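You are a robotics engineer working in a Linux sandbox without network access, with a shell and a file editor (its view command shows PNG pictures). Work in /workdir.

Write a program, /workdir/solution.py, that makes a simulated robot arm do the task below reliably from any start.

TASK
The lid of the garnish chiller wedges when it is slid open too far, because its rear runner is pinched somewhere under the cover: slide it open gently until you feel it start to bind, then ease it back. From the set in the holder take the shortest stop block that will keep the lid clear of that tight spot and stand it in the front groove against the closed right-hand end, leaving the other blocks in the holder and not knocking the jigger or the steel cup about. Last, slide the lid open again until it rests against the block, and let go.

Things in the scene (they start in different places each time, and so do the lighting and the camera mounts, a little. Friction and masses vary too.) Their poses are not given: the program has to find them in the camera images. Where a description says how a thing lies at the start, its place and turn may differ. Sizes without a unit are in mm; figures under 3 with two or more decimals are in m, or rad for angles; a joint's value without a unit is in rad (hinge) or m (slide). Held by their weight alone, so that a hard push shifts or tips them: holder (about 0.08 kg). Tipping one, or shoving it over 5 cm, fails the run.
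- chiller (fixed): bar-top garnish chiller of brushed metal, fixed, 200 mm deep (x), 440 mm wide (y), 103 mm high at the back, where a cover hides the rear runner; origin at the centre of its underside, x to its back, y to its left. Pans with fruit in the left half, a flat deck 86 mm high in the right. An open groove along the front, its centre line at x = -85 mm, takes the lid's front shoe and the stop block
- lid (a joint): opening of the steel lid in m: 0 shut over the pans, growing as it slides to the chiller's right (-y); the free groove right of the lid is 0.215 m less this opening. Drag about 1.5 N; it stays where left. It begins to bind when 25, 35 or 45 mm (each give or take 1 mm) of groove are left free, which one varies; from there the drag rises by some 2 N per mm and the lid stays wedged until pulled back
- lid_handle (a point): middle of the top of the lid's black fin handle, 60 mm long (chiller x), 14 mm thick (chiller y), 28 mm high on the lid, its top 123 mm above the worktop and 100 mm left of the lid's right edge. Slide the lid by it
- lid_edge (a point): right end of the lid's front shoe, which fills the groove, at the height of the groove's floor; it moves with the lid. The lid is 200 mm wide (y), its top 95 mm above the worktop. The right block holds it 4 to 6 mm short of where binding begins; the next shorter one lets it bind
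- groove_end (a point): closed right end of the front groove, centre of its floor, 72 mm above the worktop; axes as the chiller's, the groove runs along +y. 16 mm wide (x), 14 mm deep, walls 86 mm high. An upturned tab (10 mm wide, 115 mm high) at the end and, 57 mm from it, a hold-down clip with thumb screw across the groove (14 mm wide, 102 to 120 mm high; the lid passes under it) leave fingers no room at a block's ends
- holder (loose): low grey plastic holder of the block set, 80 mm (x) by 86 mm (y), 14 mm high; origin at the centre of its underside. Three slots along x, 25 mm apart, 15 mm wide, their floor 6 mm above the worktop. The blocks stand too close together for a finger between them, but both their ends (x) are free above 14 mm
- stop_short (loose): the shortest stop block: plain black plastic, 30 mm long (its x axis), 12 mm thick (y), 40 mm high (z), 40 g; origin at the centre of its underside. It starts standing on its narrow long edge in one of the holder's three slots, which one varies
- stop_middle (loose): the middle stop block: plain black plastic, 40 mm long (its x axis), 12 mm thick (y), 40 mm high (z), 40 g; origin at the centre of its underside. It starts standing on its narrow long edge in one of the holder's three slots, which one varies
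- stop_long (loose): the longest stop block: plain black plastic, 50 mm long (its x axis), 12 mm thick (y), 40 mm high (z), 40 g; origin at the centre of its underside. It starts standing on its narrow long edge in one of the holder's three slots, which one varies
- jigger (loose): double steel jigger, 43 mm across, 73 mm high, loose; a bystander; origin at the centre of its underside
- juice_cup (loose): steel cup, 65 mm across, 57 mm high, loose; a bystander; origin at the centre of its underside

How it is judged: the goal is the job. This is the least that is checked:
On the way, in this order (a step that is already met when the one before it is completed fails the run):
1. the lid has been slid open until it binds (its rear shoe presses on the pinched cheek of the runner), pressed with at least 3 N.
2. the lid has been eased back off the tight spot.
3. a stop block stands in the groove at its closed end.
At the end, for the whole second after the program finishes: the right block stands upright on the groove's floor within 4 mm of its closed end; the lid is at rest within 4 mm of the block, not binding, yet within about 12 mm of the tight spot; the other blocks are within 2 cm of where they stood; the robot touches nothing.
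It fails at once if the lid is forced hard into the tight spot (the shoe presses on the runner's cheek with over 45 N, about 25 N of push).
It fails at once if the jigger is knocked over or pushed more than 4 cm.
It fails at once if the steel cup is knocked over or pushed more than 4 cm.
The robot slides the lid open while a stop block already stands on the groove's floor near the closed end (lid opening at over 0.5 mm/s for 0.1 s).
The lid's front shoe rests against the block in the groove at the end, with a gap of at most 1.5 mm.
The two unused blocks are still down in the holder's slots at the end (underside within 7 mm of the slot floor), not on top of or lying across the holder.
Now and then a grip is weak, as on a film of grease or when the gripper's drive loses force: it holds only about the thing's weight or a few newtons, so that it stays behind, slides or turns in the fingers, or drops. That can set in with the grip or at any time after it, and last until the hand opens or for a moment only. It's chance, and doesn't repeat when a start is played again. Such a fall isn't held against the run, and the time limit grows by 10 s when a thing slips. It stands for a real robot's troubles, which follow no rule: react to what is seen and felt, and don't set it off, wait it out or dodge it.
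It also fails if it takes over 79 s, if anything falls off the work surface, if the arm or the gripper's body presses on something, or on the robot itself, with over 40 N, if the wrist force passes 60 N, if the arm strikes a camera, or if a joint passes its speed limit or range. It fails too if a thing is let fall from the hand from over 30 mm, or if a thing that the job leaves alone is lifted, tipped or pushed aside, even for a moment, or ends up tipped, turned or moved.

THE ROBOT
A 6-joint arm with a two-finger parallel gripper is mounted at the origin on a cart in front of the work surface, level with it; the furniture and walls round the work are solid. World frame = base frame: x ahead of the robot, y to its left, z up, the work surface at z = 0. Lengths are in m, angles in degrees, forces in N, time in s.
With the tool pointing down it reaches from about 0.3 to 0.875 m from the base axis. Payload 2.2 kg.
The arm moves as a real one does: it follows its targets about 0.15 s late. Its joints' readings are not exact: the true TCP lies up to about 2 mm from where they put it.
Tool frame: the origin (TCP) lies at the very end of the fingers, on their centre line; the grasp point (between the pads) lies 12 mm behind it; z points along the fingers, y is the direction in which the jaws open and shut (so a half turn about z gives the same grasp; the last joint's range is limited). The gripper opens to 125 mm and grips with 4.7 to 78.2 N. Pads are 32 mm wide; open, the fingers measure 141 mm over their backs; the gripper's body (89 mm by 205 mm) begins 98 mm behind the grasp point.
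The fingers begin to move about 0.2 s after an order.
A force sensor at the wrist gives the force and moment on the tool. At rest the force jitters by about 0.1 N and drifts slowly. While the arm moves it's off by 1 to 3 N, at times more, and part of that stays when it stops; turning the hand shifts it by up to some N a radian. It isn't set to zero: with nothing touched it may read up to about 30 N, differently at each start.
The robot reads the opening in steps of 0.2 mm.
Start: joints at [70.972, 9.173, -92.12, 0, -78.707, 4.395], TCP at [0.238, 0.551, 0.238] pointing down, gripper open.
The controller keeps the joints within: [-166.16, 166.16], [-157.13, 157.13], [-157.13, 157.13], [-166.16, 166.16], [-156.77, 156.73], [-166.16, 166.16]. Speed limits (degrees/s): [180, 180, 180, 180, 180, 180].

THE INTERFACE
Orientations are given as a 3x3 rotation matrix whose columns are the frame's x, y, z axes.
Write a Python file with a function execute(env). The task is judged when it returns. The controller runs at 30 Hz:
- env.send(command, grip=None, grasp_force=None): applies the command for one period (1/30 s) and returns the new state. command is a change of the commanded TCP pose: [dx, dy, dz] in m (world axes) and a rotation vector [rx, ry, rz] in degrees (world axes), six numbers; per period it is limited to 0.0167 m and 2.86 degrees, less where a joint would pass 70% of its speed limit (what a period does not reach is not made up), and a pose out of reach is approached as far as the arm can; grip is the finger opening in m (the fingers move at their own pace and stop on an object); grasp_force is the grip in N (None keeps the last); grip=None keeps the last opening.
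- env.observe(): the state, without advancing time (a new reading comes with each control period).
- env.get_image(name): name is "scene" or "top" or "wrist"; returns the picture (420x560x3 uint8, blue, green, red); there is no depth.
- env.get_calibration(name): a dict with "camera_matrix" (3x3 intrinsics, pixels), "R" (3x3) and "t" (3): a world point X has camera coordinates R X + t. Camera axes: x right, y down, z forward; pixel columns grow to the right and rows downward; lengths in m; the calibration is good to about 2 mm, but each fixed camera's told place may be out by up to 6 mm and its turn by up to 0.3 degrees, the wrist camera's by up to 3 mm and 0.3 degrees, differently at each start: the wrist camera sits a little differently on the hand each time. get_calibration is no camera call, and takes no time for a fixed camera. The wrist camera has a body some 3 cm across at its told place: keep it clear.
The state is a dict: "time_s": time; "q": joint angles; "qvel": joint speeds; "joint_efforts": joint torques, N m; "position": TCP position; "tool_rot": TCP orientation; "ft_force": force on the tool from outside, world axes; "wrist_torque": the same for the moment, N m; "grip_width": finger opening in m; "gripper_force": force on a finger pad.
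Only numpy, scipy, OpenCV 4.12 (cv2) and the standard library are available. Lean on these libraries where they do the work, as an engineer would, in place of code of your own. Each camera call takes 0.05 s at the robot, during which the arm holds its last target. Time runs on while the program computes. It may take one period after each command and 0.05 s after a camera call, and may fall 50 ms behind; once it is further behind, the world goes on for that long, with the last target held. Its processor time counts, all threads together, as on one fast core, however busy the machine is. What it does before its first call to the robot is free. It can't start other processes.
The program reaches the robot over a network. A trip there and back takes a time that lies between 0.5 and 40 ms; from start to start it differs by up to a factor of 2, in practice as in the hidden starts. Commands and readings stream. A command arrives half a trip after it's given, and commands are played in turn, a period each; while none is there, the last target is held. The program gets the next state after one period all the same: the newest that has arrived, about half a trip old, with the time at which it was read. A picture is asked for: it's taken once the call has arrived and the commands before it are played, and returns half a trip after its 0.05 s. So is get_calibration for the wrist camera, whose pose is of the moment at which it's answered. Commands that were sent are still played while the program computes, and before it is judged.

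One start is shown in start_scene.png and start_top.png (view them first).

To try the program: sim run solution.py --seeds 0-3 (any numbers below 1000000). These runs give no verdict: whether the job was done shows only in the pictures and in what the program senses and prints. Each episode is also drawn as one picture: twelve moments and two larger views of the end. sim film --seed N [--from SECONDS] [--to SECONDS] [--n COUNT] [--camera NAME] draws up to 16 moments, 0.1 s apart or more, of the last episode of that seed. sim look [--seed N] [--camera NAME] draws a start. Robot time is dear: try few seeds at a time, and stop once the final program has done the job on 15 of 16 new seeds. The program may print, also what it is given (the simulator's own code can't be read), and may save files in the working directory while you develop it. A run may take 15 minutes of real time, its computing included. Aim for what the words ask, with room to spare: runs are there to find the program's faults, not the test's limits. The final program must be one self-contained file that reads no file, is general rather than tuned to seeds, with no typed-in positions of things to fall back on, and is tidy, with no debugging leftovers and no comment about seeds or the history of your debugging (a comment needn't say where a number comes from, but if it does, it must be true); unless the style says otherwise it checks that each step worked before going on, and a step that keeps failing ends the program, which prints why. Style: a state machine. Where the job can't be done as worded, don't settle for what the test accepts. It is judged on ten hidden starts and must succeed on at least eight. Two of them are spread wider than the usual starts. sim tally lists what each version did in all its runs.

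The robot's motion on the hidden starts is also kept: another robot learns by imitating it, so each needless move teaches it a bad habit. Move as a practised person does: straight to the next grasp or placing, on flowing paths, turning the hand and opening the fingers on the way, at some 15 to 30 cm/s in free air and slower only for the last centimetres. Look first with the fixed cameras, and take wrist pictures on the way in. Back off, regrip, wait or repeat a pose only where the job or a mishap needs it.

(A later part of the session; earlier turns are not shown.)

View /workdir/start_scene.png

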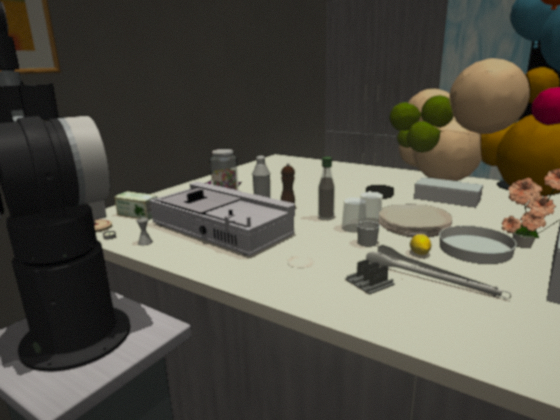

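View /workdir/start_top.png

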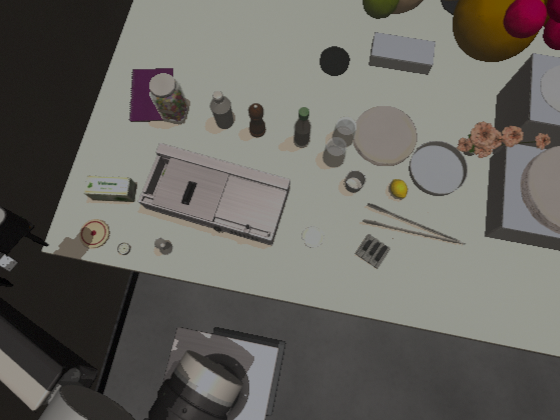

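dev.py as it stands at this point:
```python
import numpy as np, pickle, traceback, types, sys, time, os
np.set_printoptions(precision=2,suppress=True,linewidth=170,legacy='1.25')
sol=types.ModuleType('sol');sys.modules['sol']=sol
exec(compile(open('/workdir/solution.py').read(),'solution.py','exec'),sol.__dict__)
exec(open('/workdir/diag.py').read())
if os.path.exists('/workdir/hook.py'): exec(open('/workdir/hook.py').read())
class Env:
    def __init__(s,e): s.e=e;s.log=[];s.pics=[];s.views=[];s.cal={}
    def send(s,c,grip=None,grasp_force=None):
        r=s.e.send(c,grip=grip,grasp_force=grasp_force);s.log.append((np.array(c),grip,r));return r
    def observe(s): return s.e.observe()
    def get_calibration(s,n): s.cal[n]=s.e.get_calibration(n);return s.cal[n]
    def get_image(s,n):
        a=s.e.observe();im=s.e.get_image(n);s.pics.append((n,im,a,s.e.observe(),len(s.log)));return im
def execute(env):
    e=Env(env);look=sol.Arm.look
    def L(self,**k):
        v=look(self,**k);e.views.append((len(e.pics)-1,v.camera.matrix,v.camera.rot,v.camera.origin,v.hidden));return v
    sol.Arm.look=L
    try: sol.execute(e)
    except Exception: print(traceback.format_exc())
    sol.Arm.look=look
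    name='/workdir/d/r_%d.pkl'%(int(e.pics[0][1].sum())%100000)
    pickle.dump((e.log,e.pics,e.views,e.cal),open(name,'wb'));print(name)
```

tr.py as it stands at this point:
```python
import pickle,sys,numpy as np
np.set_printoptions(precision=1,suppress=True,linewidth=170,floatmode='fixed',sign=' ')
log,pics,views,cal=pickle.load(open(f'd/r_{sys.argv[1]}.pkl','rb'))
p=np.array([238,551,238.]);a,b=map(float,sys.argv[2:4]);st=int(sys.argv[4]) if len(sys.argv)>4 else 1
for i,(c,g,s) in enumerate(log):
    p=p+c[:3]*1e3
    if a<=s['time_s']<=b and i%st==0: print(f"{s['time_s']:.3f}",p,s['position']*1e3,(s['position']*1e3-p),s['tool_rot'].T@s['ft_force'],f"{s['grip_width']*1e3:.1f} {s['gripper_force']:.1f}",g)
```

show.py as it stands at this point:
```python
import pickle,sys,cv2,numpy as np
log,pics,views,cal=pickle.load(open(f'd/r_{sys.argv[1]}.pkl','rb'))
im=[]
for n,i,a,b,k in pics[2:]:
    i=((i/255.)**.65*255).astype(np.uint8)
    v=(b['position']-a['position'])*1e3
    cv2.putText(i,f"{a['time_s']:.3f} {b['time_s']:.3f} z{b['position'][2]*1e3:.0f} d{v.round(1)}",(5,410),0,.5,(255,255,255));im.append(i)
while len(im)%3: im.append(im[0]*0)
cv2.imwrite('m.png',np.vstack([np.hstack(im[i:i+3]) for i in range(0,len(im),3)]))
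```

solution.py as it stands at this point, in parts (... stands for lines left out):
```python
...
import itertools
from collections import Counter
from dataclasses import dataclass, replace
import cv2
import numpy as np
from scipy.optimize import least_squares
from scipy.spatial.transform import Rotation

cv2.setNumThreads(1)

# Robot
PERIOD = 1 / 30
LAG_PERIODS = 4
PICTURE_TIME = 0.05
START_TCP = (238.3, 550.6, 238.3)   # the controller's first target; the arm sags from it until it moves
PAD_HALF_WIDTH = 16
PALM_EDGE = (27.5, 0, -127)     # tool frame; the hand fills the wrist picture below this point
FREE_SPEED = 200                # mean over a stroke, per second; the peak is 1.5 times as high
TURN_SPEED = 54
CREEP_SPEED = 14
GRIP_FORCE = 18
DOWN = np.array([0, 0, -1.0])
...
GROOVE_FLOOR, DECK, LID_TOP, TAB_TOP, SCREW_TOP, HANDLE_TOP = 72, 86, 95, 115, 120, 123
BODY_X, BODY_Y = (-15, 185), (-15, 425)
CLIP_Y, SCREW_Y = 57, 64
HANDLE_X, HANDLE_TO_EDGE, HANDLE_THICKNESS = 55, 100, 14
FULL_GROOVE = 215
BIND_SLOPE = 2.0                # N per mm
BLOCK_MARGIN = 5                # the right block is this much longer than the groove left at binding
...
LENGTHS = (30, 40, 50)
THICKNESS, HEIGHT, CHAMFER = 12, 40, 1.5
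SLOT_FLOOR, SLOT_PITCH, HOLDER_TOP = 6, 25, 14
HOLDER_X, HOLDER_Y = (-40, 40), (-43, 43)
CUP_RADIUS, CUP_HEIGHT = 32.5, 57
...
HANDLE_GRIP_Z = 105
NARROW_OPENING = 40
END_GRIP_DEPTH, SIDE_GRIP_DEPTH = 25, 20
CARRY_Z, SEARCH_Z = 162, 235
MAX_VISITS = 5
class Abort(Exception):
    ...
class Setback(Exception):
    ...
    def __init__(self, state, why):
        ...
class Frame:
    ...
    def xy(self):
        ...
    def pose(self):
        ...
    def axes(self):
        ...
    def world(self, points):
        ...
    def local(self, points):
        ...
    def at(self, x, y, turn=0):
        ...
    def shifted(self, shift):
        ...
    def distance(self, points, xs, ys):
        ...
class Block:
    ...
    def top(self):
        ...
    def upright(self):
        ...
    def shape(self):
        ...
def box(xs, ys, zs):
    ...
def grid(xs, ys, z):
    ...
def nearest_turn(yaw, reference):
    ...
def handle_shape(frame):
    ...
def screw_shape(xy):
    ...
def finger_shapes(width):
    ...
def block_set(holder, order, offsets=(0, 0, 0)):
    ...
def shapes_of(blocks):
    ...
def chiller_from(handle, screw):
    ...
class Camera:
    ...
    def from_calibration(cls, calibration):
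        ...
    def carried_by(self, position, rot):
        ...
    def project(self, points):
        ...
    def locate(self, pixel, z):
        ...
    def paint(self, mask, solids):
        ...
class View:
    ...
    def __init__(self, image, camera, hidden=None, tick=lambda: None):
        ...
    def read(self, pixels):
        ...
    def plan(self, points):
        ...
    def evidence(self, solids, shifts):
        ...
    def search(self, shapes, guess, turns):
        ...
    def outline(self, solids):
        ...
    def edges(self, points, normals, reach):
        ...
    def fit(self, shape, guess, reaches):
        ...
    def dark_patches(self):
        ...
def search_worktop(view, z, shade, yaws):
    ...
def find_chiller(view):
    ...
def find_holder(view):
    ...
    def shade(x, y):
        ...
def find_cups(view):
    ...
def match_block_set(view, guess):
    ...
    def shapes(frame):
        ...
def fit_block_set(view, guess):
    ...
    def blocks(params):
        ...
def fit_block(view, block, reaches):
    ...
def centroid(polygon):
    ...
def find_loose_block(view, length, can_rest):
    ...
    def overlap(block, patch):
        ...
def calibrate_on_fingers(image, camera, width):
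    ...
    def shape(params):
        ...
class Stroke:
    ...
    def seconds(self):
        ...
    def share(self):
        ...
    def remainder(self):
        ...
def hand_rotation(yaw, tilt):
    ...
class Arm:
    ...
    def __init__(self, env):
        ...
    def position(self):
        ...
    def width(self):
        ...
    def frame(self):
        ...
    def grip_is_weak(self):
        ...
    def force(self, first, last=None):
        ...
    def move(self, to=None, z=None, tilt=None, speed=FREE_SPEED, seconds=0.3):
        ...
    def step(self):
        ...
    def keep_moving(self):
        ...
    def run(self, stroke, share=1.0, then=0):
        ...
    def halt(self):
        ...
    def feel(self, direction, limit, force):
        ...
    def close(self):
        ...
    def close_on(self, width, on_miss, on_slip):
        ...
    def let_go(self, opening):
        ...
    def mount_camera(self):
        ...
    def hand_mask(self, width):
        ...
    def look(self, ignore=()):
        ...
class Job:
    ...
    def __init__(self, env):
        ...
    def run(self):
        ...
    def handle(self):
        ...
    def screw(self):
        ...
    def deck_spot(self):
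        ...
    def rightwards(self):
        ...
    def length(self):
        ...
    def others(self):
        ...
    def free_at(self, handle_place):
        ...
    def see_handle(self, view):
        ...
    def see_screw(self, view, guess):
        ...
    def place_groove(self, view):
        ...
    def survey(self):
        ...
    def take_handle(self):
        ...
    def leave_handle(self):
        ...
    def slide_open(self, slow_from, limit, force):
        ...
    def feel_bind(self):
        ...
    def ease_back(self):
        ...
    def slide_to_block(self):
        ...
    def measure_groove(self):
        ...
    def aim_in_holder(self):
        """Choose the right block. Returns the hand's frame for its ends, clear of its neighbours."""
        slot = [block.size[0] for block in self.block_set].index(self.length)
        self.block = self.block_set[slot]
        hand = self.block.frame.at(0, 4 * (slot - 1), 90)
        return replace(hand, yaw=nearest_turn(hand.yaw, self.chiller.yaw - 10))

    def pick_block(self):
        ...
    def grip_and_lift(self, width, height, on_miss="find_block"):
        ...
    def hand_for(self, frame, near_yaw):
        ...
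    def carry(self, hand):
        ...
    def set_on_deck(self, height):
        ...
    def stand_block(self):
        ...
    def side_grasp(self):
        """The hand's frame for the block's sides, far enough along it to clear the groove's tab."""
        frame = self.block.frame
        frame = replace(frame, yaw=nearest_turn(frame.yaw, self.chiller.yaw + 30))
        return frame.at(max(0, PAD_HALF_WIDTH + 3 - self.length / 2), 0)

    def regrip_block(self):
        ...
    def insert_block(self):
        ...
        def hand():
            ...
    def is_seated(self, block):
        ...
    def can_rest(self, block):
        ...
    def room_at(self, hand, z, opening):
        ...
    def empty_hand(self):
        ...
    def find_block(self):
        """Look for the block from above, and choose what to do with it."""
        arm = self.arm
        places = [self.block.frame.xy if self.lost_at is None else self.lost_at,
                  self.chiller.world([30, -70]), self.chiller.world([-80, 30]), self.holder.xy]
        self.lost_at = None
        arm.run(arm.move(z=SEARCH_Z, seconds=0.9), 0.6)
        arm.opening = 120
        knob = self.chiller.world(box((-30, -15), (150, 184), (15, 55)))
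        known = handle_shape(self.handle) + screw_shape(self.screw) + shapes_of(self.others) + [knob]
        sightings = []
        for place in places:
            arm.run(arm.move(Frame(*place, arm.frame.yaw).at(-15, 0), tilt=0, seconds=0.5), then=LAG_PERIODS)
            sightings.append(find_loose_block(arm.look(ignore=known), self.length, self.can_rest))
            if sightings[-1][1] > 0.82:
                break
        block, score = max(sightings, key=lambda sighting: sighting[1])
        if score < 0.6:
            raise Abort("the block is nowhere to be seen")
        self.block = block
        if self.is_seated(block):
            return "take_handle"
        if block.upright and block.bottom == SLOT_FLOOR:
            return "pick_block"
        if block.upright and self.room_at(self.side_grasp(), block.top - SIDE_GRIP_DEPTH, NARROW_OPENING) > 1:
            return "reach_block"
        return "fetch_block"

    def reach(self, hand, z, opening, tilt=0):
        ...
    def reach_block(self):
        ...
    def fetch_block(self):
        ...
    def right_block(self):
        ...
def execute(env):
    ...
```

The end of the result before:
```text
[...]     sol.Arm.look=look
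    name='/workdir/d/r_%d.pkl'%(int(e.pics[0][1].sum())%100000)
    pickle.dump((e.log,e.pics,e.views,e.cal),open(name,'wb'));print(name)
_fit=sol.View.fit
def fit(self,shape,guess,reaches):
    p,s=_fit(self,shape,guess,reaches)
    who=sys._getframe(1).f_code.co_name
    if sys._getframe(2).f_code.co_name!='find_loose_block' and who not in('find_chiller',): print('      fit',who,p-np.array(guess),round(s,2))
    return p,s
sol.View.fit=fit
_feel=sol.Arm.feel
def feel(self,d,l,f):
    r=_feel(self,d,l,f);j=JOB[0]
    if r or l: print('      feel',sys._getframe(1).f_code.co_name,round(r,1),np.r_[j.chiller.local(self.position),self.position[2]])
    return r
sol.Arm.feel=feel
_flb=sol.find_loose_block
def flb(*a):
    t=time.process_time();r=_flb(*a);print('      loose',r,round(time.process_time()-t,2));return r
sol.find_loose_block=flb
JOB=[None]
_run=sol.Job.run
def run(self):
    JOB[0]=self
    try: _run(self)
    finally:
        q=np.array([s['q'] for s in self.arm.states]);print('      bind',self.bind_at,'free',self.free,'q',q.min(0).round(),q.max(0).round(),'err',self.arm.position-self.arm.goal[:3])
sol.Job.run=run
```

```bash
cd /workdir && sed -n 358,620p solution.py
```

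```bash
cd /workdir && sed -n 620,840p solution.py; wc -l solution.py
```

```text
def find_chiller(view):
    """The chiller frame and the free length of groove in the top picture."""
    handle = search_worktop(view, 100, lambda x, y: (x > 39) | (y > 13), range(-50, 51, 5))
    if handle is None:
        raise Setback("survey", "the lid's handle is not in the top picture")
    handle = Frame(*view.fit(lambda pose: handle_shape(Frame(*pose)), handle.pose, (2, 1))[0])
    farthest = FULL_GROOVE + HANDLE_TO_EDGE - SCREW_Y + 5
    across, along = np.arange(-10, 11) - HANDLE_X, -np.arange(110, farthest)
    strip, deck = (handle.world(grid(across + back, along, SCREW_TOP - 4)) for back in (0, 15))
    light, behind = (cv2.GaussianBlur(view.plan(points), (0, 0), 2.5) + 1 for points in (strip, deck))
    # The screw is the darkest spot over the groove; a shadow would darken what lies behind it too.
    screw = strip[np.unravel_index(np.argmin(light / np.sqrt(behind)), light.shape)]
    return chiller_from(handle.xy, screw[:2])


def find_holder(view):
    """The holder in the top picture, and its blocks, ordered by how dark each slot looks."""
    def shade(x, y):
        blocks = (x < 23) & (y < 35) & (np.abs(y - SLOT_PITCH / 2) > 5)
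        return np.where(blocks, 0, np.where((x < 41) & (y < 44), 0.4, 1))

    holder = search_worktop(view, 25, shade, range(-90, 90, 5))
    if holder is None:
        raise Setback("survey", "the holder is not in the top picture")
    lightness = [view.plan(holder.world(grid(np.arange(-32, 33), slot * SLOT_PITCH + np.arange(-3, 4), 28))).mean()
                 for slot in (-1, 0, 1)]
    return holder, block_set(holder, [LENGTHS[rank] for rank in np.argsort(np.argsort(lightness)[::-1])])


def find_cups(view):
    """Centres of the rims in the top picture that are of the steel cup's size."""
    xs, ys = np.arange(250, 900, 1.5), np.arange(-700, 600, 1.5)
    plan = cv2.normalize(view.plan(grid(xs, ys, CUP_HEIGHT)), None, 0, 255, cv2.NORM_MINMAX, cv2.CV_8U)
    rims = cv2.HoughCircles(plan, cv2.HOUGH_GRADIENT, 1, 12, param1=60, param2=16, minRadius=19, maxRadius=23)
    return [] if rims is None else [np.array([xs[0], ys[0]]) + 1.5 * rim[1::-1] for rim in rims[0]]


def match_block_set(view, guess):
    """The holder near `guess`, the order of the blocks' lengths, and their offsets along the slots."""
    def shapes(frame):
        return [frame.world(box(HOLDER_X, HOLDER_Y, (0, SLOT_FLOOR + 2)))], shapes_of(block_set(frame, (40, 40, 40)))

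    holder = view.search(shapes, guess, np.arange(-6, 7, 2))
    places = grid(np.arange(-10, 10.1, 0.5), np.arange(-1, 1.1, 0.5), 0).reshape(-1, 3)[:, :2]
    best = {}
    for length in LENGTHS:
        for slot, block in enumerate(block_set(holder, [length] * 3)):
            scores = view.evidence(block.shape(), places @ holder.axes)
            best[slot, length] = scores.max(), places[scores.argmax(), 0]
    view.tick()
    order = max(itertools.permutations(LENGTHS), key=lambda order: sum(best[key][0] for key in enumerate(order)))
    return holder, order, np.array([best[key][1] for key in enumerate(order)])


def fit_block_set(view, guess):
    """The holder near `guess`, its blocks finely placed, and the quality of the fit."""
    holder, order, offsets = match_block_set(view, guess)

    def blocks(params):
        return block_set(holder.at(0, *params[:2]), order, params[2:])

    params, share = view.fit(lambda params: shapes_of(blocks(params)), np.r_[0, 0, offsets], (3, 2))
    return holder.at(0, *params[:2]), blocks(params), share


def fit_block(view, block, reaches):
    pose, share = view.fit(lambda pose: replace(block, frame=Frame(*pose)).shape(), block.frame.pose, reaches)
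    return replace(block, frame=Frame(*pose)), share


def centroid(polygon):
    moments = cv2.moments(polygon)
    return np.array([moments["m10"], moments["m01"]]) / moments["m00"]


def find_loose_block(view, length, can_rest):
    """The block of this length, resting on any face wherever can_rest(block) allows, and its score."""
    sizes = {(length, THICKNESS, HEIGHT), (length, HEIGHT, THICKNESS)}
    if length != HEIGHT:
        sizes.add((THICKNESS, HEIGHT, length))
    levels = (0, SLOT_FLOOR, HOLDER_TOP, SLOT_FLOOR + HEIGHT, GROOVE_FLOOR, DECK, LID_TOP)

    def overlap(block, patch):
        outline = cv2.convexHull(view.camera.project(block.shape()[0]).astype(np.float32))
        hull = cv2.convexHull(patch)
        common = cv2.intersectConvexConvex(outline, hull)[0] * cv2.contourArea(patch) / cv2.contourArea(hull)
        return common / (cv2.contourArea(outline) + cv2.contourArea(patch) - common)

    guesses = []
    for patch, size, level in itertools.product(view.dark_patches(), sorted(sizes), levels):
        frame = Frame(*view.camera.locate(centroid(patch), level + size[2] / 2), 0)
        if can_rest(Block(frame, size, level)):
            turned = [Block(frame.at(0, 0, yaw), size, level) for yaw in range(0, 180, 12)]
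            guesses.append(max(((overlap(block, patch), block) for block in turned), key=lambda pair: pair[0]))
    found = [(None, 0.0)]
    for likeness, guess in sorted(guesses, key=lambda pair: -pair[0])[:12]:
        block, share = fit_block(view, guess, (5, 3, 2))
        found.append((block, (share + likeness) / 2))
    return max(found, key=lambda pair: pair[1])


def calibrate_on_fingers(image, camera, width):
    """Correct the wrist camera's place and roll in the tool frame from the finger tips it sees."""
    fingers = finger_shapes(width)
    tips = camera.project(np.vstack([finger[:4] for finger in fingers[1::2]]))
    hidden = np.ones(image.shape[:2], np.uint8)
    hidden[:int(tips[:, 1].max()) + 20, int(tips[:, 0].min()) + 3:int(tips[:, 0].max()) - 2] = 0

    def shape(params):
        return [Frame(*params[:3]).world(part) + [0, 0, params[3]] for part in fingers]

    (x, y, roll, z), share = View(image, camera, hidden).fit(shape, np.zeros(4), (10, 4, 2))
    if share < 0.5:
        raise Setback("survey", "the finger tips are not clear in the wrist picture")
    back = Rotation.from_euler("z", -roll, degrees=True).as_matrix()
    return camera.carried_by(-back @ [x, y, z], back)


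# ---------------------------------------------------------------- motion

@dataclass(eq=False)
class Stroke:
    """A smooth change of the hand's pose. Strokes add up, so overlapping ones round the corners."""
    change: np.ndarray
    periods: int
    elapsed: int = 0

    @property
    def seconds(self):
        return self.periods * PERIOD

    @property
    def share(self):
        return min(self.elapsed / self.periods, 1.0)

    @property
    def remainder(self):
        return self.change * (1 - self.share ** 2 * (3 - 2 * self.share))


def hand_rotation(yaw, tilt):
    return Rotation.from_euler("ZYX", [yaw, tilt, 180], degrees=True)


class Arm:
    """Streams the hand's pose (x, y, z, yaw, tilt about the jaws' axis) and reads the sensors."""

    def __init__(self, env):
        self.env = env
        self.state = env.observe()
        self.states = [self.state]
        rot = np.array(self.state["tool_rot"])
        self.goal = np.array([*START_TCP, np.degrees(np.arctan2(rot[1, 0], rot[0, 0])), 0.0])
        self.sent = self.goal.copy()
        self.strokes = []
        self.opening = self.width
        self.held_width = self.on_slip = None
        self.camera = None

    @property
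    def position(self):
        return np.array(self.state["position"]) * 1000

    @property
    def width(self):
        return self.state["grip_width"] * 1000

    @property
    def frame(self):
        """Where the strokes under way will leave the hand."""
        return Frame(*self.goal[[0, 1, 3]])

    @property
    def grip_is_weak(self):
        return all(state["gripper_force"] < 0.6 * GRIP_FORCE for state in self.states[-2:])

    def force(self, first, last=None):
        """The force on the hand over a span of past readings, sensor offset included.

        The offset turns with the hand, so the readings are pooled in the tool frame.
        """
        in_tool = [np.array(state["tool_rot"]).T @ state["ft_force"] for state in self.states[first:last]]
        return np.array(self.state["tool_rot"]) @ np.median(in_tool, 0)

    def move(self, to=None, z=None, tilt=None, speed=FREE_SPEED, seconds=0.3):
        """Begin a stroke to the frame `to`, the height `z` and the `tilt`, of at least `seconds`."""
        to = to or self.frame
        goal = np.array([to.x, to.y, self.goal[2] if z is None else z, to.yaw, self.goal[4] if tilt is None else tilt])
        change, self.goal = goal - self.goal, goal
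        seconds = max(seconds, np.linalg.norm(change[:3]) / speed, np.abs(change[3:]) @ [1, 1.3] / TURN_SPEED)
        self.strokes.append(Stroke(change, int(np.ceil(seconds / PERIOD))))
        return self.strokes[-1]

    def step(self):
        for stroke in self.strokes:
            stroke.elapsed += 1
        self.strokes = [stroke for stroke in self.strokes if stroke.share < 1]
        target = self.goal - sum(stroke.remainder for stroke in self.strokes)
        turn = hand_rotation(*target[3:]) * hand_rotation(*self.sent[3:]).inv()
        command = np.r_[(target - self.sent)[:3] / 1000, turn.as_rotvec(degrees=True)]
        self.state = self.env.send(command, grip=self.opening / 1000, grasp_force=GRIP_FORCE)
        self.states.append(self.state)
        self.sent = target
        if self.held_width and abs(self.width - self.held_width) > 2.5:
            self.held_width = None
            raise Setback(self.on_slip, "the grip has slipped")

    def keep_moving(self):
        if self.strokes:
            self.step()

    def run(self, stroke, share=1.0, then=0):
        """Play until the stroke has had that share of its time, and `then` periods more."""
        while stroke.share < share:
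            self.step()
        for _ in range(then):
            self.step()

    def halt(self):
        self.goal, self.strokes = self.sent.copy(), []

    def feel(self, direction, limit, force):
        """Finish the strokes and creep on along `direction`, by up to `limit`, until resisted.

        Resistance is a rise of `force` over the recent readings; more is needed at speed and
        while turning, where the sensor is less true. On contact the hand stops where it is.
        Returns the rise that stopped it, or 0.
        """
        along = np.r_[direction, 0, 0]
        start = self.force(-8)
        crept, ramp = 0.0, 0.0
        while self.strokes or crept < limit:
            if all(stroke.share > 0.8 for stroke in self.strokes):
                ramp = min(ramp + 0.25, 1.0)
            advance = min(ramp * CREEP_SPEED * PERIOD, limit - crept)
            self.goal, crept = self.goal + advance * along, crept + advance
            self.step()
            now = self.force(-2)
            rise = max((self.force(-26, -9) - now) @ direction, (start - now) @ direction - 6)
            trailing = np.linalg.norm(self.sent[:3] - self.position)
            turned = Rotation.from_matrix(np.array(self.states[-18]["tool_rot"]).T @ self.state["tool_rot"]).magnitude()
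            if rise > force + 0.3 * trailing + 6 * turned:
                self.halt()
                self.goal -= along * ((self.goal[:3] - self.position) @ direction)
                return rise
        return 0

    def close(self):
        """Close the fingers until they grip or stand still."""
        self.opening = 0
        for periods in range(45):
            self.step()
            still = abs(self.state["grip_width"] - self.states[-4]["grip_width"]) < 0.0003
            if self.state["gripper_force"] > 0.8 * GRIP_FORCE or (still and periods > 10):
                return

    def close_on(self, width, on_miss, on_slip):
        """Grip something `width` wide, and watch that grip from then on."""
        opening = self.opening
        self.close()
        found = self.width
        if abs(found - width) > 2:
            self.let_go(opening)
```

```text
            self.let_go(opening)
            raise Setback(on_miss, f"the fingers closed to {found:.1f} mm, not {width} mm")
        self.held_width, self.on_slip = self.width, on_slip

    def let_go(self, opening):
        """Open the fingers until they are clear of what they held. Returns where the hand left it."""
        held, place = self.width, self.position
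        self.opening, self.held_width = opening, None
        for _ in range(45):
            self.step()
            if self.width < held + 0.5:
                place = self.position
            if self.width > min(held + 4, opening - 1):
                return place
        raise Abort("the fingers do not open")

    def mount_camera(self):
        """Find the wrist camera's pose in the tool frame; the arm must be at rest."""
        told = Camera.from_calibration(self.env.get_calibration("wrist"))
        self.state = self.env.observe()
        rot = np.array(self.state["tool_rot"])
        in_tool = told.carried_by(-rot.T @ self.position, rot.T)
        self.camera = calibrate_on_fingers(self.env.get_image("wrist"), in_tool, self.width)

    def hand_mask(self, width):
        mask = self.camera.paint(np.zeros((420, 560), np.uint8), finger_shapes(width))
        mask[int(self.camera.project(np.array(PALM_EDGE))[1]):] = 1
        return cv2.dilate(mask, np.ones((7, 7), np.uint8))

    def look(self, ignore=()):
        """A wrist picture, posed between the readings before and after it, less the solids to ignore."""
        before = self.state
        image = self.env.get_image("wrist")
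        after = self.state = self.env.observe()
        share = 1 - PICTURE_TIME / max(after["time_s"] - before["time_s"], PICTURE_TIME)
        position, rot, width = ((1 - share) * np.array(before[key]) + share * np.array(after[key])
                                for key in ("position", "tool_rot", "grip_width"))
        camera = self.camera.carried_by(position * 1000, rot)
        ignored = cv2.dilate(camera.paint(np.zeros(image.shape[:2], np.uint8), ignore), np.ones((3, 3), np.uint8))
        return View(image, camera, self.hand_mask(width * 1000) | ignored, self.keep_moving)


# ---------------------------------------------------------------- the job

class Job:
    """The state machine. Each state checks its own result and returns the next state's name.

    survey > take_handle > feel_bind > ease_back > pick_block > stand_block > regrip_block
    > insert_block > take_handle > slide_to_block. The other states follow a mishap.
    """

    def __init__(self, env):
        self.env = env
        self.arm = Arm(env)
        self.chiller = self.holder = None
        self.free = None                # length of groove right of the lid
        self.bind_at = None             # that length where the lid begins to bind
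        self.lid_step = "feel_bind"     # what to do once the handle is held
        self.block_set = None           # the three blocks as seen in the holder, slot by slot
        self.block = None               # the chosen block, where it last rested
        self.grasp = None               # the hand's place and turn in the held block's frame
        self.grip_height = None         # of the finger tips over the held block's underside
        self.cups = []
        self.blocked = []               # grasps at which a finger met something
        self.lost_at = None
        self.visits = Counter()

    def run(self):
        state = "survey"
        while state != "done":
            self.visits[state] += 1
            if self.visits[state] > MAX_VISITS:
                raise Abort(f"step '{state}' keeps failing")
            print(f"{self.arm.state['time_s']:5.1f} s  {state}")
            try:
                state = getattr(self, state)()
            except Setback as setback:
                print(f"         setback: {setback}")
                state = setback.state
        print(f"Done: the lid rests against the {self.length} mm block, {self.free:.1f} mm from the groove's end.")

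    # -- what is known of the scene

    @property
    def handle(self):
        return self.chiller.at(HANDLE_X, self.free + HANDLE_TO_EDGE)

    @property
    def screw(self):
        return self.chiller.world([0, SCREW_Y])

    @property
    def deck_spot(self):
        """A place on the deck with room all round for the fingers."""
        return self.chiller.at(HANDLE_X + 10, 20)

    @property
    def rightwards(self):
        return np.r_[-self.chiller.axes[1], 0]

    @property
    def length(self):
        """Of the shortest block that keeps the lid off the tight spot."""
        return min(LENGTHS, key=lambda length: abs(length - BLOCK_MARGIN - self.bind_at))

    @property
    def others(self):
        return [block for block in self.block_set if block.size[0] != self.length]

    def free_at(self, handle_place):
        return self.chiller.local(handle_place)[1] - HANDLE_TO_EDGE

    def see_handle(self, view):
        guess = view.search(lambda frame: [handle_shape(frame)], self.handle, (-2, 0, 2))
        pose, share = view.fit(lambda pose: handle_shape(Frame(*pose)), guess.pose, (4, 2))
        return Frame(*pose) if share > 0.6 else None

    def see_screw(self, view, guess):
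        place, share = view.fit(screw_shape, guess, (10, 4, 2))
        return place if share > 0.6 else None

    def place_groove(self, view):
        """Tie the chiller frame to the thumb screw, which stands on the groove's centre line."""
        screw = self.see_screw(view, self.screw)
        if screw is not None:
            handle = self.handle
            self.chiller = self.chiller.shifted(screw - self.screw)
            self.free = self.free_at(handle.xy)

    # -- the lid

    def survey(self):
        view = View(self.env.get_image("top"), Camera.from_calibration(self.env.get_calibration("top")))
        self.chiller, self.free = find_chiller(view)
        self.holder, self.block_set = find_holder(view)
        self.cups = find_cups(view)
        self.arm.mount_camera()
        return "take_handle"

    def take_handle(self):
        arm = self.arm
        first_time = self.visits["feel_bind"] == 0
        arm.opening = NARROW_OPENING
        across = arm.move(self.handle)
        arm.run(across, 0.5)
        arm.move(z=HANDLE_TOP + 9, seconds=across.seconds / 2 + 0.5)
        arm.run(across, 1.0 if first_time else 0.8, then=2)
        handle = self.see_handle(arm.look())
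        if handle is None:
            raise Setback("leave_handle", "the handle is not where it should be")
        if first_time:
            self.chiller = handle.at(-HANDLE_X, -self.free - HANDLE_TO_EDGE)
        self.free = self.free_at(handle.xy)
        arm.move(self.handle, seconds=0.35)
        arm.move(z=HANDLE_GRIP_Z, seconds=0.6)
        if arm.feel(DOWN, 0, 6):
            raise Setback("leave_handle", "a finger has met the top of the handle")
        arm.close_on(HANDLE_THICKNESS, "leave_handle", "leave_handle")
        return self.lid_step

    def leave_handle(self):
        """After a slip or a miss: open and rise, to take the handle afresh."""
        arm = self.arm
        arm.halt()
        self.free = self.free_at(arm.let_go(NARROW_OPENING + 20))
        arm.run(arm.move(z=CARRY_Z, seconds=0.6))
        return "take_handle"

    def slide_open(self, slow_from, limit, force):
        """Slide the lid open, creeping from `slow_from` to `limit` of free groove, until resisted."""
        if self.free > slow_from:
            self.arm.move(self.chiller.at(HANDLE_X, slow_from + HANDLE_TO_EDGE), speed=85, seconds=0.5)
        rise = self.arm.feel(self.rightwards, min(self.free, slow_from) - limit, force)
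        self.free = self.free_at(self.arm.position)
        return rise

    def feel_bind(self):
        rise = self.slide_open(max(LENGTHS) + 5, min(LENGTHS) - 20, 4.5)
        if not rise:
            raise Abort("the lid does not bind anywhere")
        self.bind_at = self.free + rise / BIND_SLOPE
        if self.bind_at > max(LENGTHS) + 2:
            raise Setback("feel_bind", "the lid dragged before the tight spot")
        print(f"         the lid binds with {self.bind_at:.1f} mm of groove free")
        self.lid_step = "ease_back"
        return "ease_back"

    def ease_back(self):
        arm = self.arm
        arm.run(arm.move(self.chiller.at(HANDLE_X, self.bind_at + 27 + HANDLE_TO_EDGE), seconds=0.8))
        self.free = self.free_at(arm.let_go(NARROW_OPENING))
        if self.free < self.bind_at + 18:
            raise Setback("leave_handle", "the lid has not come back")
        self.lid_step = "slide_to_block"
        if self.block is not None:
            return "find_block"
        return "pick_block" if abs(self.length - BLOCK_MARGIN - self.bind_at) < 2.7 else "measure_groove"

    def slide_to_block(self):
        arm = self.arm
        rise = self.slide_open(self.length + 6, self.length - 7, 4)
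        if not rise or self.free < self.length - 3:
            self.lid_step = "ease_back"
            raise Setback("ease_back", "the lid has not met the block")
        if self.free > self.length + 2.5:
            raise Setback("slide_to_block", "the lid has stopped short of the block")
        arm.let_go(NARROW_OPENING)
        arm.run(arm.move(z=CARRY_Z, seconds=0.7), then=LAG_PERIODS)
        return "done"

    # -- the block

    def measure_groove(self):
        """The binding place lies between two blocks' places: measure from handle to screw more finely."""
        arm = self.arm
        arm.run(arm.move(z=CARRY_Z + 25, seconds=0.7), 0.4)
        arm.run(arm.move(self.handle.at(-45, -15), seconds=0.45), then=3)
        view = arm.look()
        handle = self.see_handle(view)
        screw = handle and self.see_screw(view, self.screw + handle.xy - self.handle.xy)
        if screw is None:
1127 solution.py
```

```bash
cd /workdir && cp solution.py sol_before310.py && cat ed.py && python3 - <<'E'
s=open('solution.py').read()
def rep(a,b):
    global s
    assert s.count(a)==1,(s.count(a),a)
    s=s.replace(a,b)
rep('''def find_holder(view):
    """The holder in the top picture, and its blocks, ordered by how dark each slot looks."""
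''','''def find_holder(view, near_yaw):
    """The holder in the top picture, and its blocks, ordered by how dark each slot looks."""
''')
rep('''        raise Setback("survey", "the holder is not in the top picture")
''','''        raise Setback("survey", "the holder is not in the top picture")
    holder.yaw = nearest_turn(holder.yaw, near_yaw)
''')
rep('find_holder(view)\n        self.cups','find_holder(view, self.chiller.yaw - 100)\n        self.cups')
rep('''        hand = self.block.frame.at(0, 4 * (slot - 1), 90)
        return replace(hand, yaw=nearest_turn(hand.yaw, self.chiller.yaw - 10))
''','''        return self.block.frame.at(0, 4 * (slot - 1), 90)
''')
rep('''        frame = self.block.frame
        frame = replace(frame, yaw=nearest_turn(frame.yaw, self.chiller.yaw + 30))
        return frame.at(max(0, PAD_HALF_WIDTH + 3 - self.length / 2), 0)
''','''        return self.block.frame.at(max(0, PAD_HALF_WIDTH + 3 - self.length / 2), 0)
''')
rep('''        self.block = block
        if self.is_seated(block):
''','''        block.frame.yaw = nearest_turn(block.frame.yaw, self.chiller.yaw + 30)
        self.block = block
        if self.is_seated(block):
''')
rep('''PICTURE_TIME = 0.05
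''','''PICTURE_TIME = 0.05
MAX_SHIFT, MAX_TURN = 16, 2.8   # per period; the controller would drop what is beyond its limits
''')
rep('''        target = self.goal - sum(stroke.remainder for stroke in self.strokes)
''','''        change = self.goal - sum(stroke.remainder for stroke in self.strokes) - self.sent
        target = self.sent + change / max(1, np.linalg.norm(change[:3]) / MAX_SHIFT, np.hypot(*change[3:]) / MAX_TURN)
''')
open('solution.py','w').write(s)
E
awk 'length>120' solution.py; grep -n "find_holder" *.py | grep -v sol_; ls hook.py; sim run dev.py --seeds 310
```

```text
class Ed:
    def __init__(s,f='solution.py'): s.f=f;s.s=open(f).read()
    def rep(s,a,b):
        assert s.s.count(a)==1,(s.s.count(a),a)
        s.s=s.s.replace(a,b)
    def cut(s,a,b,new):
        assert s.s.count(a)==1,(s.s.count(a),a)
        i=s.s.index(a);j=s.s.index(b,i);s.s=s.s[:i]+new+s.s[j:]
    def save(s): open(s.f,'w').write(s.s)
solution.py:374:def find_holder(view, near_yaw):
solution.py:757:        self.holder, self.block_set = find_holder(view, self.chiller.yaw - 100)
t11.py:9:    v=View(im,Camera.from_calibration(c));rec.clear();ch,free=find_chiller(v);s1=max(rec);rec.clear();h,_=find_holder(v);s2=max(rec)
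t12.py:19:    v=View(im,Camera.from_calibration(c));ch,free=find_chiller(v);handle=ch.at(55,free+100);h,_=find_holder(v)
t2.py:7:    c,free=S.find_chiller(v);h=S.find_holder(v)
t4.py:2:print([''.join(str(b.size[0]//10) for b in S.find_holder(S.View(d['top'][0],S.Camera.from_calibration(d['top'][1])))[1]) for d in (pickle.load(open(f,'rb')) for f in re.findall(r'/workdir/d/g_\d+.pkl',open('d/g_index.txt').read()))])
t6.py:11:    d=pickle.load(open(f,'rb'));v=S.View(d['top'][0],S.Camera.from_calibration(d['top'][1]));h=S.find_holder(v)
t6.py:16:    top=S.View(pics[0][1],S.Camera.from_calibration(cal['top']));h,b=S.find_holder(top);b=[x.size[0] for x in b];mt=0
t7.py:5:    top=S.View(pics[0][1],S.Camera.from_calibration(cal['top']));h,b=S.match_block_set(top,S.find_holder(top))
seed 310: ran (28.61 s, 0.17 s of it while the program computed)
  peaks (forces smoothed over 0.04 s; joint_speed as a share of its limit): {'wrist_N': 15.32, 'joint_speed': 0.52}
  printed:
      0.0 s  survey
          fit calibrate_on_fingers [ 1.47 -0.13  0.04  0.74] 1.0
      0.2 s  take_handle
          fit see_handle [-0.49  0.34  0.18] 1.0
      3.7 s  feel_bind
          feel slide_open 5.9 [ 56.19 123.91 105.58]
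             the lid binds with 26.8 mm of groove free
      7.4 s  ease_back
      8.5 s  pick_block
          fit fit_block_set [-0.47 -0.42  0.73  0.49 -0.15] 0.87
     13.0 s  stand_block
          feel set_on_deck 8.0 [ 52.    19.45 101.36]
     16.3 s  regrip_block
          fit fit_block [ 0.25 -0.27  1.15] 1.0
          fit see_screw [-0.05  1.29] 1.0
     18.7 s  insert_block
          fit see_screw [0.1  0.12] 1.0
          feel insert_block 3.0 [-0.63 18.61 94.57]
          feel insert_block 10.4 [ 1.56 19.08 91.85]
          fit fit_block [ 1.3  -0.16  0.56] 0.82
     22.3 s  take_handle
          fit see_handle [-0.96 -0.31 -1.2 ] 1.0
     25.0 s  slide_to_block
          feel slide_open 5.8 [ 55.5  130.54 105.54]
    Done: the lid rests against the 30 mm block, 30.5 mm from the groove's end.
          bind 26.845946551272018 free 30.536668651860197 q [ -16.   -2. -117.   -0.  -79.  -96.] [ 71.  31. -85.   0. -60.  81.] err [ 0.82  0.13 -0.69]
    /workdir/d/r_81916.pkl
seed 310 drawn, picture: /workdir/pics/film_129_310.png
1 run
ls: cannot access 'hook.py': No such file or directory
```

View /workdir/pics/film_129_310.png

```bash
cd /workdir && python3 tr.py 81916 18.7 22.4 3; python3 show.py 81916
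```

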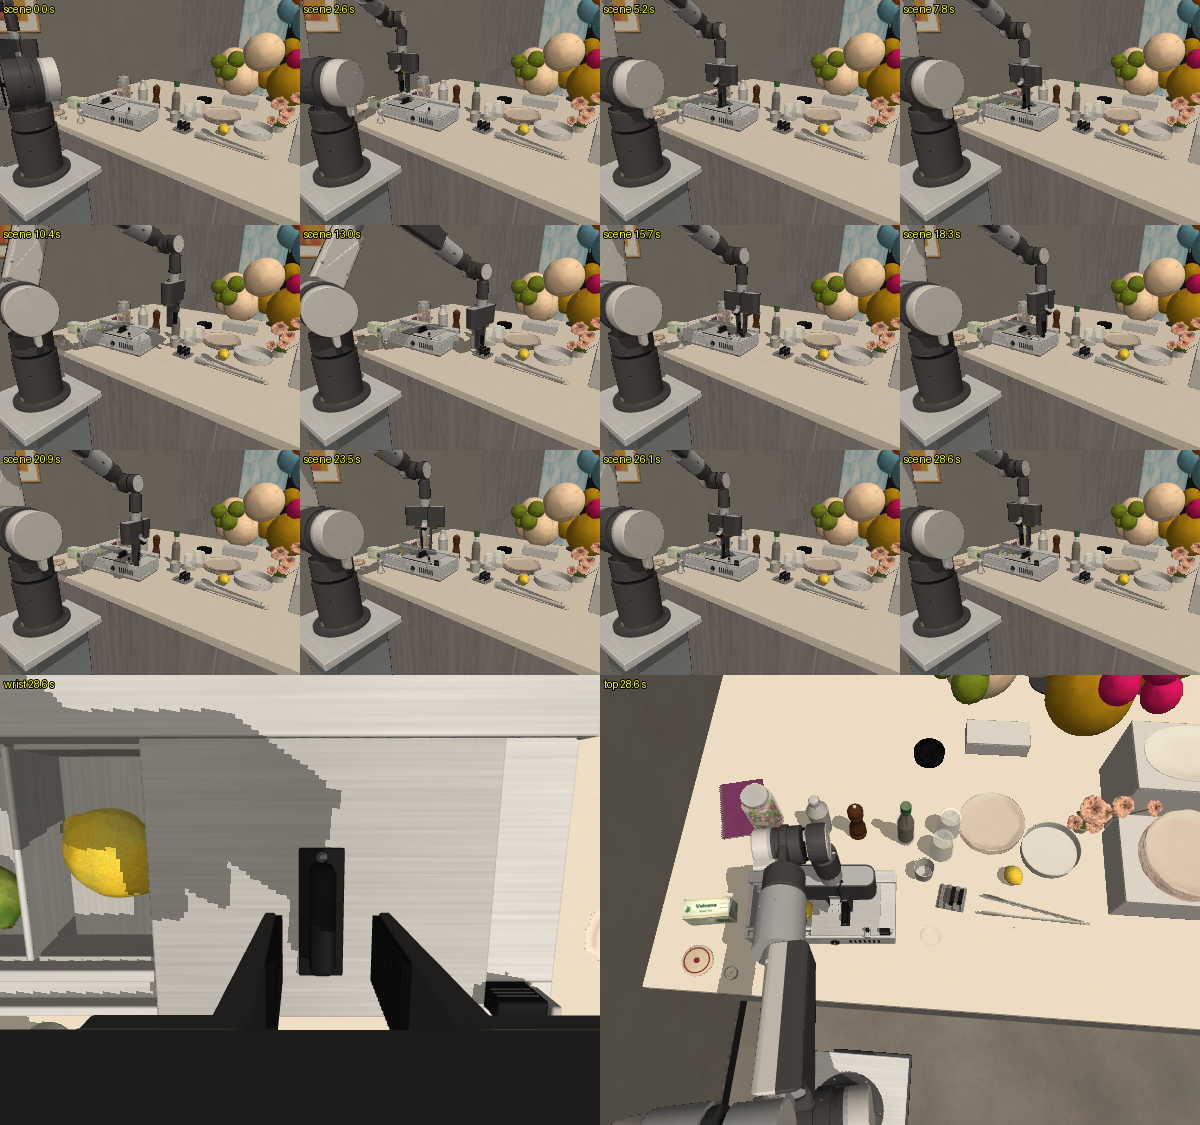

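```text
18.733 [541.5 -54.7 112.4] [541.4 -54.9 107.9] [-0.0 -0.2 -4.5] [-10.6   4.3   2.8] 12.0 18.0 0.0
18.833 [537.4 -55.0 113.7] [542.0 -54.9 111.2] [ 4.6  0.0 -2.5] [-10.0   5.2   2.4] 12.0 18.0 0.0
18.933 [529.6 -55.4 113.7] [541.2 -54.9 114.5] [ 11.6   0.4   0.8] [-10.0   5.3   2.3] 12.0 18.0 0.0
19.033 [519.6 -55.9 113.7] [535.0 -55.0 115.4] [ 15.3   0.9   1.7] [-10.1   5.2   3.2] 12.0 18.0 0.0
19.133 [508.9 -56.5 113.7] [524.4 -55.6 114.7] [ 15.4   0.9   1.0] [-9.5  4.0  2.1] 12.0 18.0 0.0
19.233 [499.0 -57.0 113.7] [513.4 -56.4 114.7] [ 14.4   0.7   1.0] [-10.2   4.7   3.0] 12.0 18.0 0.0
19.333 [491.2 -57.5 113.7] [503.4 -57.1 114.7] [ 12.2   0.4   1.0] [-10.0   3.5   2.8] 12.0 18.0 0.0
19.433 [487.1 -57.7 113.7] [495.2 -57.6 114.8] [ 8.1  0.1  1.1] [-10.2   4.2   2.1] 12.0 18.0 0.0
19.533 [486.8 -57.7 113.7] [489.8 -58.0 114.7] [ 3.0 -0.3  1.0] [-9.8  4.2  2.6] 12.0 18.0 0.0
19.700 [486.8 -57.6 112.7] [487.9 -58.2 114.4] [ 1.0 -0.6  1.7] [-9.8  4.5  2.1] 12.0 18.0 0.0
19.800 [486.9 -57.6 109.9] [487.9 -58.2 113.9] [ 1.0 -0.6  4.0] [-9.8  4.5  2.2] 12.0 18.0 0.0
19.900 [486.9 -57.6 106.2] [488.3 -58.2 112.3] [ 1.4 -0.6  6.1] [-10.7   4.8   1.4] 12.0 18.0 0.0
20.000 [486.9 -57.6 102.2] [487.8 -58.2 108.7] [ 0.9 -0.6  6.4] [-9.3  4.2  1.9] 12.0 18.0 0.0
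20.100 [486.9 -57.6  98.5] [487.4 -58.2 104.5] [ 0.5 -0.6  6.0] [-9.6  4.9  2.1] 12.0 18.0 0.0
20.200 [486.9 -57.6  95.8] [487.2 -58.2 100.6] [ 0.3 -0.6  4.8] [-9.9  5.1  1.8] 12.0 18.0 0.0
20.300 [486.9 -57.6  94.7] [487.2 -58.2  97.5] [ 0.3 -0.6  2.7] [-9.5  4.9  2.9] 12.0 18.0 0.0
20.400 [486.9 -58.3  94.7] [487.1 -58.2  95.8] [ 0.2  0.1  1.0] [-10.0   4.4   2.6] 12.0 18.0 0.0
20.500 [487.0 -59.7  94.7] [487.4 -58.3  95.5] [ 0.4  1.3  0.7] [-9.7  4.5  2.3] 12.0 18.0 0.0
20.600 [487.1 -61.1  94.7] [487.3 -59.4  95.2] [ 0.2  1.7  0.5] [-9.9  4.7  2.2] 12.0 18.0 0.0
20.700 [487.2 -62.5  94.7] [487.0 -60.8  94.9] [-0.2  1.7  0.1] [-10.0   4.7   2.4] 12.0 18.0 0.0
20.800 [487.3 -63.9  94.7] [486.7 -61.7  94.6] [-0.6  2.2 -0.2] [-7.4  5.0  1.1] 12.0 18.0 0.0
20.900 [487.1 -60.9  94.7] [486.8 -61.7  94.6] [-0.4 -0.8 -0.2] [-4.0  4.2  0.1] 12.0 18.0 0.0
21.000 [487.1 -60.1  94.7] [486.8 -61.7  94.6] [-0.3 -1.5 -0.2] [-5.7  4.1  0.6] 12.0 18.0 0.0
21.100 [487.1 -60.0  94.0] [486.8 -61.6  94.6] [-0.3 -1.6  0.5] [-7.9  3.8  1.8] 12.0 18.0 0.0
21.200 [487.1 -60.0  92.6] [487.4 -61.6  94.5] [ 0.4 -1.6  1.9] [-9.0  4.1  2.4] 12.0 18.0 0.0
21.300 [487.1 -60.0  91.2] [488.8 -61.5  94.6] [ 1.7 -1.5  3.4] [-9.4  4.7  1.8] 12.0 18.0 0.0
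21.400 [487.1 -60.0  89.8] [489.0 -61.3  93.5] [ 2.0 -1.2  3.6] [-10.0   5.0   2.2] 12.0 18.0 0.0
21.500 [487.1 -60.0  88.4] [488.4 -61.1  92.0] [ 1.4 -1.0  3.5] [-10.0   3.3   0.9] 12.0 18.0 0.0
21.600 [487.1 -60.0  87.0] [488.9 -61.1  91.9] [ 1.8 -1.0  4.8] [ -9.1   2.4 -10.9] 12.0 18.0 0.0
21.700 [487.1 -60.0  91.6] [488.9 -61.0  91.8] [ 1.9 -1.0  0.3] [ -8.9   1.5 -13.6] 12.0 18.0 0.04
21.800 [487.1 -60.0  91.6] [488.9 -61.1  91.9] [ 1.8 -1.0  0.3] [-10.0   3.5  -6.1] 12.0 18.0 0.04
21.900 [487.1 -60.0  92.0] [487.5 -60.8  90.7] [ 0.5 -0.8 -1.3] [-10.1   4.2   2.8] 27.0 0.0 0.04
22.067 [487.1 -60.0  97.3] [486.2 -60.8  92.2] [-0.9 -0.7 -5.1] [-10.2   3.4   2.5] 39.6 0.0 0.04
22.167 [487.1 -60.0 107.1] [485.8 -60.8  95.0] [ -1.2  -0.7 -12.2] [-9.1  4.3  3.3] 40.0 0.0 0.04
22.267 [487.1 -60.0 119.5] [486.0 -60.7 102.7] [ -1.1  -0.7 -16.8] [-9.7  3.8  3.0] 40.0 0.0 0.04
22.367 [487.1 -59.9 132.2] [487.3 -60.8 114.7] [  0.2  -0.9 -17.5] [-10.6   5.1   2.9] 40.0 0.0 0.04
```

View /workdir/pics/part_3_309.png

```bash
cd /workdir && sim run solution.py --seeds 400-407 | tee d/final_a.txt
```

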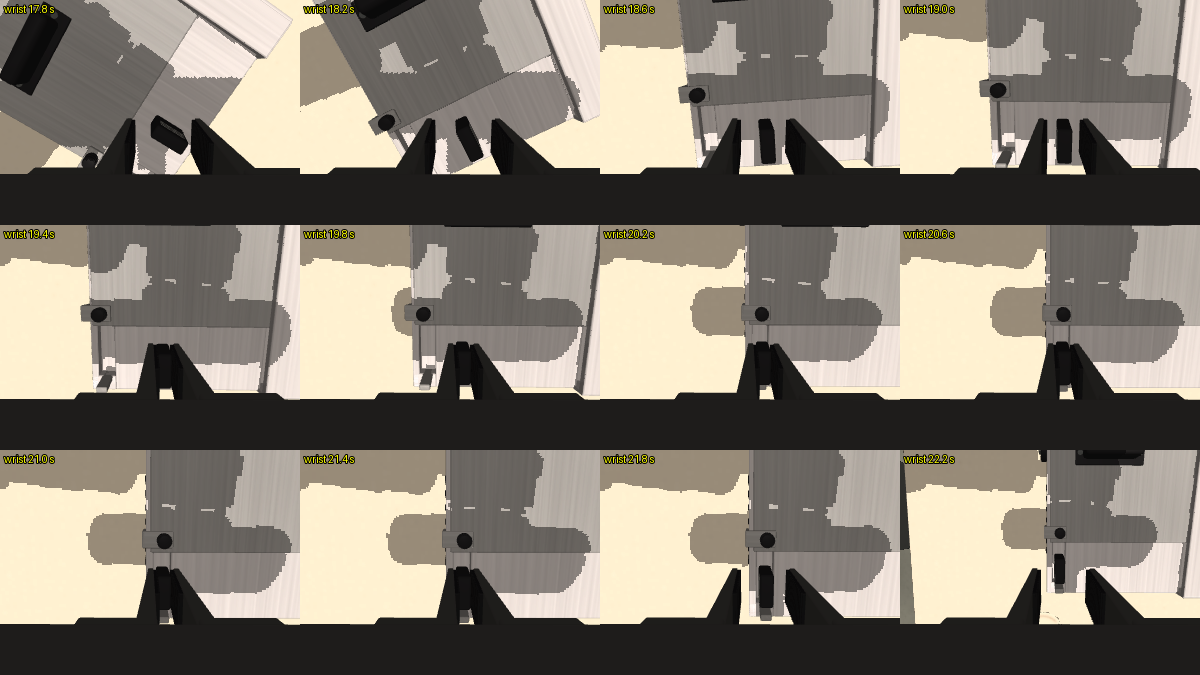

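```text
seed 400: ran (27.56 s, 0.13 s of it while the program computed)
  peaks (forces smoothed over 0.04 s; joint_speed as a share of its limit): {'wrist_N': 16.36, 'joint_speed': 0.61}
  printed:
      0.0 s  survey
      0.2 s  take_handle
      3.8 s  feel_bind
             the lid binds with 36.7 mm of groove free
      6.8 s  ease_back
      7.9 s  pick_block
     12.4 s  stand_block
     15.3 s  regrip_block
     17.7 s  insert_block
     21.3 s  take_handle
     23.9 s  slide_to_block
    Done: the lid rests against the 40 mm block, 40.5 mm from the groove's end.
seed 401: ran (27.76 s, 0.2 s of it while the program computed)
  peaks (forces smoothed over 0.04 s; joint_speed as a share of its limit): {'wrist_N': 14.44, 'joint_speed': 0.55}
  printed:
      0.0 s  survey
      0.2 s  take_handle
      4.5 s  feel_bind
             the lid binds with 36.1 mm of groove free
      7.1 s  ease_back
      8.2 s  pick_block
     12.6 s  stand_block
     15.4 s  regrip_block
     17.8 s  insert_block
     21.5 s  take_handle
     24.1 s  slide_to_block
    Done: the lid rests against the 40 mm block, 40.4 mm from the groove's end.
seed 402: ran (28.41 s, 0.17 s of it while the program computed)
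  peaks (forces smoothed over 0.04 s; joint_speed as a share of its limit): {'wrist_N': 11.94, 'joint_speed': 0.5}
  printed:
      0.0 s  survey
      0.2 s  take_handle
      4.1 s  feel_bind
             the lid binds with 35.9 mm of groove free
      7.0 s  ease_back
      8.0 s  pick_block
     12.9 s  stand_block
     16.1 s  regrip_block
     18.4 s  insert_block
     22.0 s  take_handle
     24.7 s  slide_to_block
    Done: the lid rests against the 40 mm block, 40.3 mm from the groove's end.
seed 403: ran (27.73 s, 0.17 s of it while the program computed)
  peaks (forces smoothed over 0.04 s; joint_speed as a share of its limit): {'wrist_N': 11.65, 'joint_speed': 0.52}
  printed:
      0.0 s  survey
      0.2 s  take_handle
      3.9 s  feel_bind
             the lid binds with 46.0 mm of groove free
      6.2 s  ease_back
      7.3 s  pick_block
     12.3 s  stand_block
     15.5 s  regrip_block
     17.9 s  insert_block
     21.5 s  take_handle
     24.1 s  slide_to_block
    Done: the lid rests against the 50 mm block, 50.3 mm from the groove's end.
seed 404: ran (27.54 s, 0.17 s of it while the program computed)
  peaks (forces smoothed over 0.04 s; joint_speed as a share of its limit): {'wrist_N': 10.97, 'joint_speed': 0.51}
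  printed:
      0.0 s  survey
      0.2 s  take_handle
      4.3 s  feel_bind
             the lid binds with 46.2 mm of groove free
      6.6 s  ease_back
      7.7 s  pick_block
     12.4 s  stand_block
     15.4 s  regrip_block
     17.7 s  insert_block
     21.3 s  take_handle
     23.9 s  slide_to_block
    Done: the lid rests against the 50 mm block, 50.3 mm from the groove's end.
seed 405: ran (27.33 s, 0.1 s of it while the program computed)
  peaks (forces smoothed over 0.04 s; joint_speed as a share of its limit): {'wrist_N': 11.85, 'joint_speed': 0.52}
  printed:
      0.0 s  survey
      0.2 s  take_handle
      3.9 s  feel_bind
             the lid binds with 46.2 mm of groove free
      6.3 s  ease_back
      7.3 s  pick_block
     12.0 s  stand_block
     15.0 s  regrip_block
     17.4 s  insert_block
     21.0 s  take_handle
     23.6 s  slide_to_block
    Done: the lid rests against the 50 mm block, 50.3 mm from the groove's end.
seed 406: ran (27.17 s, 0.09 s of it while the program computed)
  peaks (forces smoothed over 0.04 s; joint_speed as a share of its limit): {'wrist_N': 11.37, 'joint_speed': 0.53}
  printed:
      0.0 s  survey
      0.2 s  take_handle
      4.2 s  feel_bind
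             the lid binds with 47.9 mm of groove free
      6.0 s  ease_back
      7.0 s  measure_groove
             the lid binds with 45.6 mm of groove free
      8.0 s  pick_block
     12.1 s  stand_block
     15.0 s  regrip_block
     17.4 s  insert_block
     21.0 s  take_handle
     23.6 s  slide_to_block
    Done: the lid rests against the 50 mm block, 50.3 mm from the groove's end.
seed 407: ran (28.37 s, 0.21 s of it while the program computed)
  peaks (forces smoothed over 0.04 s; joint_speed as a share of its limit): {'wrist_N': 13.82, 'joint_speed': 0.51}
  printed:
      0.0 s  survey
      0.2 s  take_handle
      4.0 s  feel_bind
             the lid binds with 34.9 mm of groove free
      7.3 s  ease_back
      8.4 s  pick_block
     12.8 s  stand_block
     16.0 s  regrip_block
     18.4 s  insert_block
     22.0 s  take_handle
     24.7 s  slide_to_block
    Done: the lid rests against the 40 mm block, 40.3 mm from the groove's end.
seed 400 drawn, picture: /workdir/pics/film_137_400.png
seed 401 drawn, picture: /workdir/pics/film_137_401.png
seed 402 drawn, picture: /workdir/pics/film_137_402.png
seed 403 drawn, picture: /workdir/pics/film_137_403.png
seed 404 drawn, picture: /workdir/pics/film_137_404.png
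seed 405 drawn, picture: /workdir/pics/film_137_405.png
seed 406 drawn, picture: /workdir/pics/film_137_406.png
seed 407 drawn, picture: /workdir/pics/film_137_407.png
8 run
```

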